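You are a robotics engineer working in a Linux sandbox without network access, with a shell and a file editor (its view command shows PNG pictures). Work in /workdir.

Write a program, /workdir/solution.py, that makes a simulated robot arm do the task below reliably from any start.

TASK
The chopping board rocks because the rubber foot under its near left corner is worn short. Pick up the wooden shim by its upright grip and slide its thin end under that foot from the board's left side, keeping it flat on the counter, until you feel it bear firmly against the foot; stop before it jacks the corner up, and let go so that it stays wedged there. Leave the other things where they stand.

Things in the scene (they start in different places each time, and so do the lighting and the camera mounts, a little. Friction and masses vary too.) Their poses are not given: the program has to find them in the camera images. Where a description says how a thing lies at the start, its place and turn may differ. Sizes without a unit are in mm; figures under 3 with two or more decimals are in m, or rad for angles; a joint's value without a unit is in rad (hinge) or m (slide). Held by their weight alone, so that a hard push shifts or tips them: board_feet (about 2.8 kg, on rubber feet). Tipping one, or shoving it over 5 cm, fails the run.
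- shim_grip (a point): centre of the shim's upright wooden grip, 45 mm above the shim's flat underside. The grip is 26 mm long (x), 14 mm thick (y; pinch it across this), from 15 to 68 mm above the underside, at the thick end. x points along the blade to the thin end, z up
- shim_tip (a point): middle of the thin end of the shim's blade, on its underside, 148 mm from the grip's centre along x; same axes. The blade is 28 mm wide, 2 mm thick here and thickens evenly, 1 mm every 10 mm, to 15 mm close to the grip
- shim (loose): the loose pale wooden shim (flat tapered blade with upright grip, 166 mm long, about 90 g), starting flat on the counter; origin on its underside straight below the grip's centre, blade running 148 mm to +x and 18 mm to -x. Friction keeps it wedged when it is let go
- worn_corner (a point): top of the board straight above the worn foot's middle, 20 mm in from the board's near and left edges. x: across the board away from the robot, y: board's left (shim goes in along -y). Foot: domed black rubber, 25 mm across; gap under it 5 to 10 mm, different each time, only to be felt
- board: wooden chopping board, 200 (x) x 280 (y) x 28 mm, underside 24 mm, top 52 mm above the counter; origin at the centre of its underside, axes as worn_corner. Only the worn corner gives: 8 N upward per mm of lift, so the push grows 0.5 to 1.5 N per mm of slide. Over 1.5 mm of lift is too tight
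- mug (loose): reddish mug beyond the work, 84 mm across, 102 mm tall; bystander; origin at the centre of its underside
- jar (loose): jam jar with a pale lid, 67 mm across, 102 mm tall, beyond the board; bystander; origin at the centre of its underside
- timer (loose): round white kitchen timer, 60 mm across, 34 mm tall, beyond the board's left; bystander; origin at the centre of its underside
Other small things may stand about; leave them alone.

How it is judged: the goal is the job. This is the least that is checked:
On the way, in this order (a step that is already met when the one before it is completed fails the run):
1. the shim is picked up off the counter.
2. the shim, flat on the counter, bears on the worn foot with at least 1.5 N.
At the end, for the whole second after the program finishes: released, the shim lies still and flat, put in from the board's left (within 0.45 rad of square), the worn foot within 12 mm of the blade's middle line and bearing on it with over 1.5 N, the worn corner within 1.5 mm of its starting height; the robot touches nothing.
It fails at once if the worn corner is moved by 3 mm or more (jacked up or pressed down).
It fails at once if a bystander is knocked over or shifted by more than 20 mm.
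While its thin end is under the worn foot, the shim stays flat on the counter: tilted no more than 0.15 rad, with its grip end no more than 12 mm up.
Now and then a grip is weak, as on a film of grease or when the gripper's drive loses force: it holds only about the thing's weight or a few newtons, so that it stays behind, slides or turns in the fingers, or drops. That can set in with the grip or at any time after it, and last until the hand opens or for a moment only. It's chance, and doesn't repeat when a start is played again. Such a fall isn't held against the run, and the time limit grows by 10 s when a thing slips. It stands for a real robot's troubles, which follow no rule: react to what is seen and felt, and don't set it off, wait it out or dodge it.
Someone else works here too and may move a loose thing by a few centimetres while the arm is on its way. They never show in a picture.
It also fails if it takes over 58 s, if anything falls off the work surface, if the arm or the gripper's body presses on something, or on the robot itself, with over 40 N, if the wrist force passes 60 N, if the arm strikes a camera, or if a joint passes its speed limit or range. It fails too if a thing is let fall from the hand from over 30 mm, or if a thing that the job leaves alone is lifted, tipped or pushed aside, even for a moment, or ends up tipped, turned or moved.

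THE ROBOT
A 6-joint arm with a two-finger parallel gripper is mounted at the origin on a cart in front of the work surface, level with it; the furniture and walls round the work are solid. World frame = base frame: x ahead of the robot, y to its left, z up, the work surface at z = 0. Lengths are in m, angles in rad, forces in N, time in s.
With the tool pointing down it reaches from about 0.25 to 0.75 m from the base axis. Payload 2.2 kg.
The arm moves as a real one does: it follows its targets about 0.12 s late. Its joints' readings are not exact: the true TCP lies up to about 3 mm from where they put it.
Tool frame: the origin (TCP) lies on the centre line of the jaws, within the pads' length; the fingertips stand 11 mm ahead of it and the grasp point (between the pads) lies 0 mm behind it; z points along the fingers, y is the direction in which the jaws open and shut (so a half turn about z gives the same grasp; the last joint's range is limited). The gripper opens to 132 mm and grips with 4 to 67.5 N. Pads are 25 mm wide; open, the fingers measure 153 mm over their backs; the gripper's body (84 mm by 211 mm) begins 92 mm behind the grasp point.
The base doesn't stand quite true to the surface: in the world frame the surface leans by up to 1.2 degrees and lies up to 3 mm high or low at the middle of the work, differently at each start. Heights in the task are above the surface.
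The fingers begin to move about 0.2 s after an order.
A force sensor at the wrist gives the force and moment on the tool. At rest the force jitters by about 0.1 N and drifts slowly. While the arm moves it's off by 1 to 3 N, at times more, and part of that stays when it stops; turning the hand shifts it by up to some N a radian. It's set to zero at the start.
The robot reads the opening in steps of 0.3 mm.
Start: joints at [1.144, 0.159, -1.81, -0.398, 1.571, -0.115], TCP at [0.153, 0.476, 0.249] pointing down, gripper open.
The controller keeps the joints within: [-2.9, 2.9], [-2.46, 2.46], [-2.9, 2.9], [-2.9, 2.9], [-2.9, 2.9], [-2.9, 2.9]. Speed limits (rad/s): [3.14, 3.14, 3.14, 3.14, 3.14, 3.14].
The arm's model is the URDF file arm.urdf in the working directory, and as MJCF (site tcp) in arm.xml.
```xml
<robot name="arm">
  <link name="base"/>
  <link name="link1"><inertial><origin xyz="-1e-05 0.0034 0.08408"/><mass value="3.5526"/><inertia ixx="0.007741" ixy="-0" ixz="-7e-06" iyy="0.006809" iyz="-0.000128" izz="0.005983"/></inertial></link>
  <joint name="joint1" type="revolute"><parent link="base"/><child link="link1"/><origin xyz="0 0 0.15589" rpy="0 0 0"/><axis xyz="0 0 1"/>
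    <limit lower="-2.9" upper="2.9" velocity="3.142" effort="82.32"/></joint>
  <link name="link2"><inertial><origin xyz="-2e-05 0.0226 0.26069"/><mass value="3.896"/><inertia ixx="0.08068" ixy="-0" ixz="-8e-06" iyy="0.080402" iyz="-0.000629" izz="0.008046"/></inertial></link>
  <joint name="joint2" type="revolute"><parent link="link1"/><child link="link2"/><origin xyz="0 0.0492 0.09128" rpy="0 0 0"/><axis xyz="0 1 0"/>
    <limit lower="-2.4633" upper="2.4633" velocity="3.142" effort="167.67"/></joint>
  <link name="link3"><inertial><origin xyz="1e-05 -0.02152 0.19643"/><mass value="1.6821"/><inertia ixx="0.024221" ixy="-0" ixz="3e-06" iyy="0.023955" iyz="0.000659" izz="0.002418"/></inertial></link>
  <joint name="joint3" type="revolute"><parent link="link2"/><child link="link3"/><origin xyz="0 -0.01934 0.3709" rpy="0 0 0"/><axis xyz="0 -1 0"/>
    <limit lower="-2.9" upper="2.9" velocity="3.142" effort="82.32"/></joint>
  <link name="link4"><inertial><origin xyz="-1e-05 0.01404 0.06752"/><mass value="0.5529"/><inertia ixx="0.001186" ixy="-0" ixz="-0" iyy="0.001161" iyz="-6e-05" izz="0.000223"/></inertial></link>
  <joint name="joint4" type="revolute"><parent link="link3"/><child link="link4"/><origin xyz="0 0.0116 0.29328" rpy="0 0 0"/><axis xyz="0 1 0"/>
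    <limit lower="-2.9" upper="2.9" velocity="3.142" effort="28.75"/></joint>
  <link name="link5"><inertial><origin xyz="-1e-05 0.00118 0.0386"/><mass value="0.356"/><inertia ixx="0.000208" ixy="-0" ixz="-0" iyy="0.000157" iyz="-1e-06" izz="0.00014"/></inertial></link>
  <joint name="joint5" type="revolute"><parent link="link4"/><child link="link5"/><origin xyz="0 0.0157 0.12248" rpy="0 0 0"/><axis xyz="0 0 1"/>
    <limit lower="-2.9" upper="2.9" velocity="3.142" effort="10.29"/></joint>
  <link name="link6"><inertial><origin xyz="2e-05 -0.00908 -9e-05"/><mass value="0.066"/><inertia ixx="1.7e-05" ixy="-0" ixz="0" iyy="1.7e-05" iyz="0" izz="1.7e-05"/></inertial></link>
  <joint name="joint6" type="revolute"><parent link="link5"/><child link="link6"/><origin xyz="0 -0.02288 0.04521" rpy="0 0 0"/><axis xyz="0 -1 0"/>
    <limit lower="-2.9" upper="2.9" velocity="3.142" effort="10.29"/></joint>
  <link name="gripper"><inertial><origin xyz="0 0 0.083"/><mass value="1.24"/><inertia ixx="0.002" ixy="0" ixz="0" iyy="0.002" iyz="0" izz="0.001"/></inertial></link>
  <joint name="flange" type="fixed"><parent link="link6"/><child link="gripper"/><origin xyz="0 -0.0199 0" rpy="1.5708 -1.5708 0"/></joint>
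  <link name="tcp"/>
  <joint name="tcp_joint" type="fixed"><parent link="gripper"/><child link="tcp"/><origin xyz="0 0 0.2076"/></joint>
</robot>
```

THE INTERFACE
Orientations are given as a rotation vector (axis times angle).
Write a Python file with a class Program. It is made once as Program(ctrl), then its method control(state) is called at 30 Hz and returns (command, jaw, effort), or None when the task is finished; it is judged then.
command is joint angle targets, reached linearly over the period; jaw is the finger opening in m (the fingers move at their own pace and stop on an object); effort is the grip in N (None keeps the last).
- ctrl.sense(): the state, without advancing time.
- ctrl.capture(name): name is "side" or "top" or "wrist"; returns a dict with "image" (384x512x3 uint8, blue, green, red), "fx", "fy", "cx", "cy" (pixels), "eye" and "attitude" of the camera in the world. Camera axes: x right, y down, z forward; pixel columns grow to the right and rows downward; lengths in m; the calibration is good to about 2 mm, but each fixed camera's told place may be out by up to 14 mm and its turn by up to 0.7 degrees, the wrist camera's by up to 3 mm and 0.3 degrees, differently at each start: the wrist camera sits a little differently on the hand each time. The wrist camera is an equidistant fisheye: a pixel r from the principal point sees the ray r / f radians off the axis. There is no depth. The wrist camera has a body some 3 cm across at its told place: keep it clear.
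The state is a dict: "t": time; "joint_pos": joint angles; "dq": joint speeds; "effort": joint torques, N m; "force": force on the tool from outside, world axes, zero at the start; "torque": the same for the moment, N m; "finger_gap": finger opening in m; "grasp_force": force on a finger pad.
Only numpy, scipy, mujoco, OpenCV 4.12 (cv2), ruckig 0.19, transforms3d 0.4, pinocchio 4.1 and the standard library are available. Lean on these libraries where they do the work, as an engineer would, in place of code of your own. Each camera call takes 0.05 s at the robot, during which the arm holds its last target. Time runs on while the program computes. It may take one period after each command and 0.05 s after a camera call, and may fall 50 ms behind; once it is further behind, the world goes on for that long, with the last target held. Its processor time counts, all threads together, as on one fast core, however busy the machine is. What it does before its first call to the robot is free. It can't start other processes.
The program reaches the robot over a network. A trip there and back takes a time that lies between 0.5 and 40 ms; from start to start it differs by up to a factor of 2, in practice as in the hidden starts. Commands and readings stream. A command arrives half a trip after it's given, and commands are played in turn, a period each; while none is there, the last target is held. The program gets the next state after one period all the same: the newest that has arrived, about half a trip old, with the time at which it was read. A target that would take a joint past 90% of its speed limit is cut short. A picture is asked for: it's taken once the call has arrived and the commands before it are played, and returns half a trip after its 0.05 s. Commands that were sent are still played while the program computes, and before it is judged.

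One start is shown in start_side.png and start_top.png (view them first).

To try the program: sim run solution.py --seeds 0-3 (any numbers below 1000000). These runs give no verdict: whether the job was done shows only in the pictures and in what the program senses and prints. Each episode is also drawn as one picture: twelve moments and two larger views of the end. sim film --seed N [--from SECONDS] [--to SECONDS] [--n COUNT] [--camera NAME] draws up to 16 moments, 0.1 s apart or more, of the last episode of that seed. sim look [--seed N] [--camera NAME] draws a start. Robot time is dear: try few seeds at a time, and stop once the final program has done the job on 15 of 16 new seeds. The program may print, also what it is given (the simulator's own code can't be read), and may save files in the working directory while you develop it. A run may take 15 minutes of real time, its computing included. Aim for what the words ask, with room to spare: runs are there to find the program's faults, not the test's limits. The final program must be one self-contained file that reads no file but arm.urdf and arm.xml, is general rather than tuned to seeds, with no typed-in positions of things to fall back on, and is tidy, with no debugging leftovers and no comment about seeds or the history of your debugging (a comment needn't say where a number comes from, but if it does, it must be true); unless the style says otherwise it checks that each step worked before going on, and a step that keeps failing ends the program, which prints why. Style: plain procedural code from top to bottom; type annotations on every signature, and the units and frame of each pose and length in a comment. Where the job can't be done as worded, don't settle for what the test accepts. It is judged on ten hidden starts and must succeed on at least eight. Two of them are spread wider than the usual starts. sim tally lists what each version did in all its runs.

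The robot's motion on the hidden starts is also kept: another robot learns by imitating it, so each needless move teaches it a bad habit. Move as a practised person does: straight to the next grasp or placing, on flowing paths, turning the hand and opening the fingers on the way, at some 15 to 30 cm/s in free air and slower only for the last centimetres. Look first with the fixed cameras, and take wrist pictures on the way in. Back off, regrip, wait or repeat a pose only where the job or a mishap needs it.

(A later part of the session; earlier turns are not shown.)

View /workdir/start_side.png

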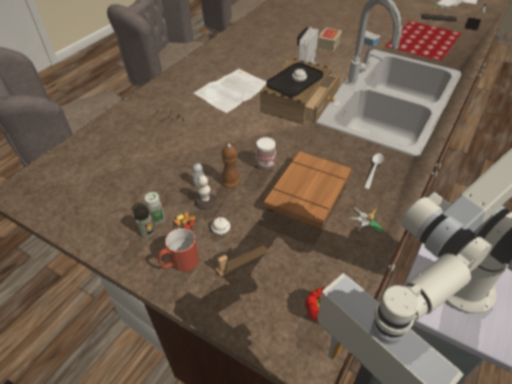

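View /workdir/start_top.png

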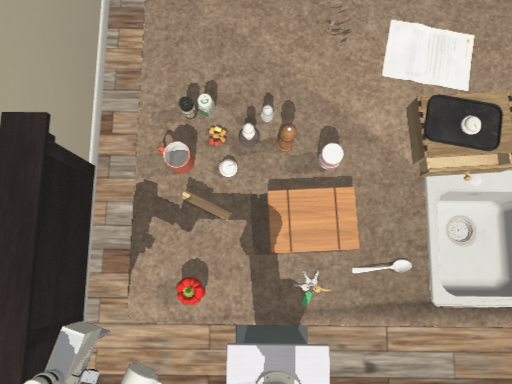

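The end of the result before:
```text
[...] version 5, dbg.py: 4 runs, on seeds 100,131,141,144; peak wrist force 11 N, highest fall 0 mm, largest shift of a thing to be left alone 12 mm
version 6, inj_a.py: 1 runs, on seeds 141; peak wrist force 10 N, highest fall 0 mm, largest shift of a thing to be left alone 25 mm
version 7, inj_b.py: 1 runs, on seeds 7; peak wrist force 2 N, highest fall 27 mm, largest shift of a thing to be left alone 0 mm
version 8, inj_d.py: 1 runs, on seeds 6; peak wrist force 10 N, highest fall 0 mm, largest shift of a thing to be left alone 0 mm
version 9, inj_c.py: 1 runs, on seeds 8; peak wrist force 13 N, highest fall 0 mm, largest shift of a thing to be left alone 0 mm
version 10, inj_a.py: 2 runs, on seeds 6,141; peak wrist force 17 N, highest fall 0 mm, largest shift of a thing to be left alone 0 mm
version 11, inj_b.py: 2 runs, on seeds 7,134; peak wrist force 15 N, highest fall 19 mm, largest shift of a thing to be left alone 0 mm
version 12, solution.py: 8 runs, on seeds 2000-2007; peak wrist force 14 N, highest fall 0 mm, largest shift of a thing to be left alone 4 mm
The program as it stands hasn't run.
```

```bash
cd /workdir && sed -n 256,630p solution.py
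```

View /workdir/a.png

```text
    return np.vstack(edges)


def corner_outline(eye: np.ndarray) -> np.ndarray:
    """The board's silhouette round the worn corner from `eye`, in the foot frame (m)."""
    out = -FOOT_INSET
    left_z, near_z = (BOARD_UNDER_Z + 0.001 if along < out else BOARD_TOP_Z - 0.001
                      for along in eye[:2])
    return np.vstack([edge((out, -0.012, left_z), (out, 0.080, left_z), (-1, 0, 0), 20),
                      edge((-0.015, out, near_z), (0.045, out, near_z), (0, -1, 0), 30)])


def fit_outline(picture: Picture, outline: np.ndarray, guess: np.ndarray, orange: bool,
                span: float, slack: Any) -> tuple[np.ndarray, np.ndarray]:
    """Fit an outline to colour edges up to `span` (m) from the world pose `guess`.

    `orange` picks the board's edges, otherwise the shim's; `slack` is how far
    each entry of the guess is trusted (m, rad). Returns the world pose and the
    outward directions of the outline points that lie on an edge.
    """
    def pixels(pose: np.ndarray, points: np.ndarray) -> np.ndarray:
        return project(picture, pose[:3] + points @ turn(pose[3]).T)

    points, outward = outline[:, :3], outline[:, 3:]
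    pose, rows = guess, np.arange(len(outline))
    for reach in (span, 0.004):
        start = pixels(pose, points)
        normal = pixels(pose, points + reach * outward) - start
        length = np.linalg.norm(normal, axis=1, keepdims=True)
        normal /= length
        offsets = np.arange(-np.median(length) - 3, np.median(length) + 3.5, 0.5)
        band = start[:, None] + offsets[:, None] * normal[:, None]
        yellow, red = (cv2.blur(sample(picture, band, layer), (5, 1))
                       for layer in ("yellow", "red"))
        if orange:
            colour, least = yellow + red, 0.2
            inside = red > ORANGE
        else:
            colour, least = yellow, 0.06
            inside = (red < ORANGE) & (yellow > 0.04) & (yellow < PAD_YELLOW)
        step = np.nan_to_num(colour[:, :-6] - colour[:, 6:]) * inside[:, :-6]
        peak = step.argmax(axis=1)
        height = step[rows, peak]
        seen = height > least
        near_peak = np.abs(np.arange(step.shape[1]) - peak[:, None]) <= 5
        weight = np.maximum(step - height[:, None] / 2, 0) * near_peak + 1e-9
        found = start + normal * (weight @ offsets[3:-3] / weight.sum(axis=1))[:, None]

        def misfit(trial: np.ndarray) -> np.ndarray:
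            across = ((pixels(trial, points) - found) * normal).sum(axis=1)  # pixels
            return np.append(across * seen, (trial - guess) / slack)

        pose = least_squares(misfit, pose, loss="soft_l1", f_scale=0.5, x_scale=slack,
                             max_nfev=12).x
    return pose, outward[seen & (np.abs(misfit(pose)[:len(outline)]) < 1.2)]


def fit_shim(picture: Picture, guess: np.ndarray, foot: np.ndarray, z_slack: float,
             yaw_slack: float) -> Optional[np.ndarray]:
    """World pose of the shim near `guess`, whose height and yaw are good to
    `z_slack` (m) and `yaw_slack` (rad). `foot` tells what the board hides."""
    outline = shim_outline(relative(guess, np.append(picture["eye"], 0)))
    at_foot = relative(foot, guess)
    points = at_foot[:3] + outline[:, :3] @ turn(at_foot[3]).T  # m, foot frame
    outline = outline[np.any(points[:, :2] + FOOT_INSET < (-0.010, -0.035), axis=1)]
    if outline[:, 0].max(initial=0) < TIP_X:  # without the tip its length gives no height
        z_slack = FIXED
    if len(outline) < 10:
        return None
    pose, edges = fit_outline(picture, outline, guess, False, 0.014,
                              (0.03, 0.03, z_slack, yaw_slack))
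    sides = min(np.sum(edges[:, 1] > 0), np.sum(edges[:, 1] < 0))
    enough = sides >= np.sum(outline[:, 0] > 0.025) // 8 and np.sum(edges[:, 0] != 0) >= 4
    return pose if enough else None


def fit_foot(picture: Picture, guess: np.ndarray) -> Optional[np.ndarray]:
    """World pose of the foot near `guess`, from the board's corner above it."""
    eye = relative(guess, np.append(picture["eye"], 0))
    pose, edges = fit_outline(picture, corner_outline(eye), guess, True, 0.025,
                              (0.03, 0.03, FIXED, 0.003))
    return pose if np.all(np.sum(edges[:, :2] < 0, axis=0) >= 3) else None


# ------------------------------------------------------------------ the arm

@dataclass
class Arm:
    """The robot's readings and the motion being commanded."""
    ctrl: Any
    model: mujoco.MjModel
    data: mujoco.MjData
    state: dict[str, Any] = field(default_factory=dict)
    ruckig: Ruckig = field(default_factory=lambda: Ruckig(6, PERIOD))
    plan: InputParameter = field(default_factory=lambda: InputParameter(6))
    output: OutputParameter = field(default_factory=lambda: OutputParameter(6))
    joints: np.ndarray = field(default_factory=lambda: np.zeros(6))    # rad, planned
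    heading: np.ndarray = field(default_factory=lambda: np.zeros(6))   # -1..1, each joint's way
    absorbed: np.ndarray = field(default_factory=lambda: np.zeros(6))  # heading the servo knows
    counter_colour: dict[str, np.ndarray] = field(default_factory=dict)  # by camera
    pressing: bool = False     # the held shim is in firm contact
    holding: bool = False      # the shim should be in the fingers
    jaw: float = JAW_OPEN      # m
    effort: float = FIRM_GRIP  # N


def forward(arm: Arm, joints: np.ndarray) -> tuple[np.ndarray, np.ndarray]:
    """The TCP's position (m) and rotation matrix in the world."""
    arm.data.qpos[:] = joints
    mujoco.mj_kinematics(arm.model, arm.data)
    return arm.data.site_xpos[0].copy(), arm.data.site_xmat[0].reshape(3, 3).copy()


def inverse(arm: Arm, hand: np.ndarray) -> np.ndarray:
    """Joint angles for a commanded hand pose (world; m, rad) near the planned ones."""
    wanted = Rotation.from_euler("ZYX", hand[3:] + (0, 0, np.pi)).as_matrix()
    joints, jacobian = arm.joints.copy(), np.zeros((6, 6))
    for _ in range(3):
        position, axes = forward(arm, joints)
        mujoco.mj_comPos(arm.model, arm.data)
        mujoco.mj_jacSite(arm.model, arm.data, jacobian[:3], jacobian[3:], 0)
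        twist = Rotation.from_matrix(wanted @ axes.T).as_rotvec()
        joints += np.linalg.solve(jacobian, np.append(hand[:3] - position, twist))
    return joints


def hand_pose(arm: Arm) -> np.ndarray:
    """The hand's measured pose in the world (m, rad)."""
    position, axes = forward(arm, arm.state["joint_pos"])
    return np.append(position, np.arctan2(axes[1, 0], axes[0, 0]))


def planned_pose(arm: Arm) -> np.ndarray:
    """The hand's last commanded pose in the world (m, rad)."""
    return np.array(arm.plan.current_position[:4])


def look(arm: Arm, name: str) -> Picture:
    """A picture from the named camera."""
    return take_picture(arm.ctrl, name, arm.counter_colour)


def start_motion(arm: Arm) -> None:
    """Start planning from where the arm stands."""
    arm.joints = np.array(arm.state["joint_pos"])
    arm.plan.current_position = [*hand_pose(arm), 0.0, 0.0]
    arm.plan.max_acceleration = [0.8, 0.8, 0.8, 6.0, 1.0, 1.0]
    arm.plan.max_jerk = [5.0, 5.0, 5.0, 40.0, 10.0, 10.0]


def step(arm: Arm) -> Motion:
    """Command one period of the current plan."""
    arm.ruckig.update(arm.plan, arm.output)
    arm.output.pass_to_input(arm.plan)
    joints = inverse(arm, np.array(arm.plan.current_position))
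    # A joint that reverses sticks for a few mrad. In free air the servo soon
    # makes that up, but not in contact, so the target leads by the deadband.
    arm.heading = np.clip(arm.heading + (joints - arm.joints) / 0.0007, -1, 1)
    if not arm.pressing:
        arm.absorbed += 0.15 * (arm.heading - arm.absorbed)
    arm.joints = joints
    yield joints + JOINT_DEADBAND * (arm.heading - arm.absorbed), arm.jaw, arm.effort
    if arm.holding and arm.state["finger_gap"] < GRIP_THICKNESS - 0.004:
        raise Mishap("the shim came out of the fingers")
    if arm.holding and arm.state["grasp_force"] < 0.9 * FIRM_GRIP:
        raise Mishap("the grip has gone weak")


def drive(arm: Arm, velocity: Any) -> Motion:
    """One period at a hand velocity: world x, y, z (m/s), yaw, pitch, roll (rad/s)."""
    arm.plan.control_interface = ControlInterface.Velocity
    arm.plan.per_dof_synchronization = [Synchronization.No] * 6
    arm.plan.target_velocity = list(velocity)
    yield from step(arm)


def hold(arm: Arm) -> Motion:
    """Brake to rest, or stay at rest for one period."""
    yield from drive(arm, np.zeros(6))
    while np.abs(arm.plan.current_velocity).max() > 0.01:
        yield from drive(arm, np.zeros(6))


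def aim(arm: Arm, hand: np.ndarray, velocity: Any = (0, 0, 0)) -> None:
    """Plan to pass a hand pose (world; m, rad) at a world `velocity` (m/s).
    Pitch and roll stay as they are; the yaw is kept within the last joint's range."""
    shoulder_offset = 0.057  # m, of the TCP from the first joint's plane
    base_angle = np.arctan2(hand[1], hand[0]) - np.arcsin(shoulder_offset / np.hypot(*hand[:2]))
    yaw = np.clip(hand[3], base_angle - LAST_JOINT_LIMIT, base_angle + LAST_JOINT_LIMIT)
    way = np.abs(hand[:2] - planned_pose(arm)[:2]) + 1e-6
    speed = TRAVEL_SPEED * way.max() / np.hypot(*way)  # m/s along the longer axis
    arm.plan.max_velocity = [speed, speed, 0.2, 2.0, 0.2, 0.2]  # m/s, rad/s
    arm.plan.control_interface = ControlInterface.Position
    arm.plan.per_dof_synchronization = [Synchronization.Phase] * 6
    arm.plan.target_position = [*hand[:3], yaw, *arm.plan.current_position[4:]]
    arm.plan.target_velocity = [*velocity, 0.0, 0.0, 0.0]


def follow(arm: Arm, early: float = 0.0) -> Motion:
    """Follow the plan until `early` (s) before its end, so that the next blends in."""
    yield from step(arm)
    while arm.output.trajectory.duration - arm.output.time > early:
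        yield from step(arm)


def move(arm: Arm, hand: np.ndarray, velocity: Any = (0, 0, 0), early: float = 0.0) -> Motion:
    """Aim at a hand pose (world; m, rad) and follow that plan."""
    aim(arm, hand, velocity)
    yield from follow(arm, early)


# ------------------------------------------------------------------ the job

@dataclass
class Scene:
    """What is known of the shim and the foot."""
    shim: np.ndarray                         # world pose, when last not held
    foot: np.ndarray                         # world pose
    top_view: Picture
    foot_from_top: np.ndarray                # world pose as the top camera sees it
    room: np.ndarray                         # see map_room
    slant: float = 0.0                       # rad, yaw of the line in the foot frame
    foot_seen: bool = False                  # refined with the wrist camera
    in_hand: Optional[np.ndarray] = None     # the shim's pose in the hand frame
    grasp_view: Optional[Picture] = None     # wrist picture of the fresh grasp
    tare: Optional[np.ndarray] = None        # wrench with the shim in the air (N, N m)
    sliding: bool = False                    # held down on the counter
    friction: Optional[float] = None         # of the shim on the counter
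    bite: Optional[float] = None             # depth (m) at which the foot was felt
    push: float = 0.0                        # N above the counter's drag, at the end


def slide_line(scene: Scene) -> np.ndarray:
    """World pose of the line frame (m, rad)."""
    return compose(scene.foot, (0, 0, 0, scene.slant))


def held_shim(scene: Scene, hand: np.ndarray) -> np.ndarray:
    """World pose of the held shim for a hand pose (world; m, rad)."""
    return compose(hand, scene.in_hand)


def hand_for(scene: Scene, shim: np.ndarray) -> np.ndarray:
    """World pose of the hand that puts the held shim at a pose (world; m, rad)."""
    return compose(shim, relative(scene.in_hand, np.zeros(4)))


def room_at(scene: Scene, poses: np.ndarray, length: float = TIP_X) -> np.ndarray:
    """Distance (m) to the nearest other thing from the shim's middle line, up to
    `length` (m) ahead of the grip, for rows of shim or hand poses (world; m, rad)."""
    ahead = np.column_stack([np.cos(poses[:, 3]), np.sin(poses[:, 3])])
    points = poses[:, :2] + np.linspace(-0.008, length, 12)[:, None, None] * ahead
    cells = (points - scene.foot[:2] + MAP_HALF) / CELL
    cells = np.clip(cells, 0, len(scene.room) - 1).astype(int)
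    return scene.room[cells[..., 1], cells[..., 0]].min(axis=0)


def opening(scene: Scene) -> float:
    """Finger opening (m) at the shim's grip that keeps the fingers' backs off other things."""
    room = room_at(scene, scene.shim[None], GRIP_HALF_LENGTH)[0]
    return float(np.clip(2 * (room - 0.020), JAW_NARROW, JAW_OPEN))


def choose_slant(scene: Scene) -> float:
    """The least slant (rad) that gives the slide its clearance, or the most room."""
    slants = np.linspace(-MAX_SLANT, MAX_SLANT, 13)
    starts = [compose(scene.foot + (0, 0, 0, slant), (LANDING_DEPTH - TIP_X, 0, 0, 0))
              for slant in slants]
    room = np.minimum(room_at(scene, np.array(starts)), CLEARANCE)
    return float(slants[np.argmax(room - 0.02 * np.abs(slants))])


def lined_up(scene: Scene) -> bool:
    """Whether the shim already lies on its way under the foot."""
    depth, _, _, yaw = tip_in(slide_line(scene), scene.shim)
    return (depth > LANDING_DEPTH - 0.015 and abs(yaw) < 0.1
            and miss_at_foot(scene.foot, scene.shim) < 0.007)


def survey(arm: Arm) -> Optional[Scene]:
    """Find the board, and the shim to its left, with the top camera."""
    picture = look(arm, "top")
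    foot = search_board(picture)
    if foot is None:
        return None
    beside = compose(foot, (-0.27, 0.03, 0, 0))  # middle of the area searched (m, foot frame)
    shim = search_shim(picture, beside, 0.2, 1.3)
    scene = Scene(shim, foot.copy(), picture, foot, map_room(picture, foot))
    scene.slant = choose_slant(scene)
    return scene


def place_foot(scene: Scene, wrist: Picture) -> None:
    """Take the top camera's error out of the foot's pose, until the wrist sees the corner."""
    error = None if scene.foot_seen else top_camera_error(scene.top_view, wrist)
    if error is not None:
        scene.foot[:2] = scene.foot_from_top[:2] - error


def look_for_shim(arm: Arm, scene: Scene) -> bool:
    """Update the shim's pose from a wrist picture; it may have been moved."""
    picture = look(arm, "wrist")
    place_foot(scene, picture)
    guided = lined_up(scene) and tip_in(slide_line(scene), scene.shim)[0] > 0
    rough = search_shim(picture, scene.shim, 0.06, 0.0 if guided else 0.5)
    shim = fit_shim(picture, rough, scene.foot, 0.003, 0.1)
    if shim is not None:
        scene.shim = shim
    return shim is not None


def between_fingers(arm: Arm, scene: Scene) -> bool:
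    """Whether the open hand can go straight to the grasp."""
    offset = relative(planned_pose(arm), scene.shim)
    return bool(np.all(np.abs(offset[[0, 1, 3]]) < (0.04, 0.012, 0.2)))


def reach_shim(arm: Arm, scene: Scene) -> Motion:
    """Come down over the shim, taking wrist pictures on the way."""
    if planned_pose(arm)[2] < LOOK_HIGH - 0.01:
        if look_for_shim(arm, scene) and between_fingers(arm, scene):
            return
        rise = planned_pose(arm)
        rise[2] = scene.shim[2] + LOOK_HIGH
        yield from move(arm, rise, early=0.25)
        yield from move(arm, compose(scene.shim, (0, 0, LOOK_HIGH, 0)))
    else:
        yield from move(arm, compose(scene.shim, (0, 0, LOOK_HIGH, 0)), (0, 0, -0.1), early=0.25)
    if not look_for_shim(arm, scene):
        yield from move(arm, compose(scene.shim, (0, 0, LOOK_HIGH + 0.08, 0)))
        picture = look(arm, "wrist")
        scene.shim = search_shim(picture, scene.shim, 0.15, 1.2)
        raise Mishap("the shim isn't where it was expected")
    expected = scene.shim
    arm.jaw = opening(scene)
    yield from move(arm, compose(expected, (0, 0, LOOK_LOW, 0)), (0, 0, -0.12), early=PERIOD)
    if not look_for_shim(arm, scene):
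        raise Mishap("lost sight of the shim")
    if np.hypot(*(scene.shim - expected)[:2]) > 0.006:  # moved: get over it before going down
        yield from move(arm, compose(scene.shim, (0, 0, LOOK_LOW - 0.01, 0)), early=0.15)


def look_in_hand(arm: Arm, scene: Scene) -> None:
    """See how the shim, lying on the counter, sits in the fingers of the resting hand."""
    scene.grasp_view = look(arm, "wrist")
    hand = hand_pose(arm)
    place_foot(scene, scene.grasp_view)
    guess = np.array([*hand[:2], scene.shim[2], hand[3]])
    shim = fit_shim(scene.grasp_view, guess, scene.foot, 0.003, 0.01)
    if shim is None or np.hypot(*(shim - guess)[:2]) > 0.008:
        raise Mishap("the shim doesn't sit in the fingers")
    scene.shim, scene.in_hand, arm.holding = shim, relative(hand, shim), True


def grasp(arm: Arm, scene: Scene) -> Motion:
    """Pinch the shim's grip."""
    yield from move(arm, compose(scene.shim, (0, 0, GRASP_Z, 0)), early=0.15)
    arm.jaw, arm.effort = 0.0, FIRM_GRIP
    yield from follow(arm)
    for _ in range(round(1.0 / PERIOD)):
        yield from hold(arm)
        if arm.state["finger_gap"] < GRIP_THICKNESS + 0.001:
            break
    yield from hold(arm)
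    if abs(arm.state["finger_gap"] - GRIP_THICKNESS) > 0.002:
        raise Mishap("the fingers didn't close on the grip")
    look_in_hand(arm, scene)


def check_grasp(scene: Scene, wrist: Picture) -> None:
    """In a wrist picture the shim must look as it did when the fingers closed."""
    as_then = dict(wrist, eye=scene.grasp_view["eye"], axes=scene.grasp_view["axes"])
    shim = fit_shim(as_then, scene.shim, scene.foot, 0.01, 0.1)
    if shim is None or np.linalg.norm((shim - scene.shim)[:3]) > 0.003:
        raise Mishap("the shim slipped in the fingers")
```

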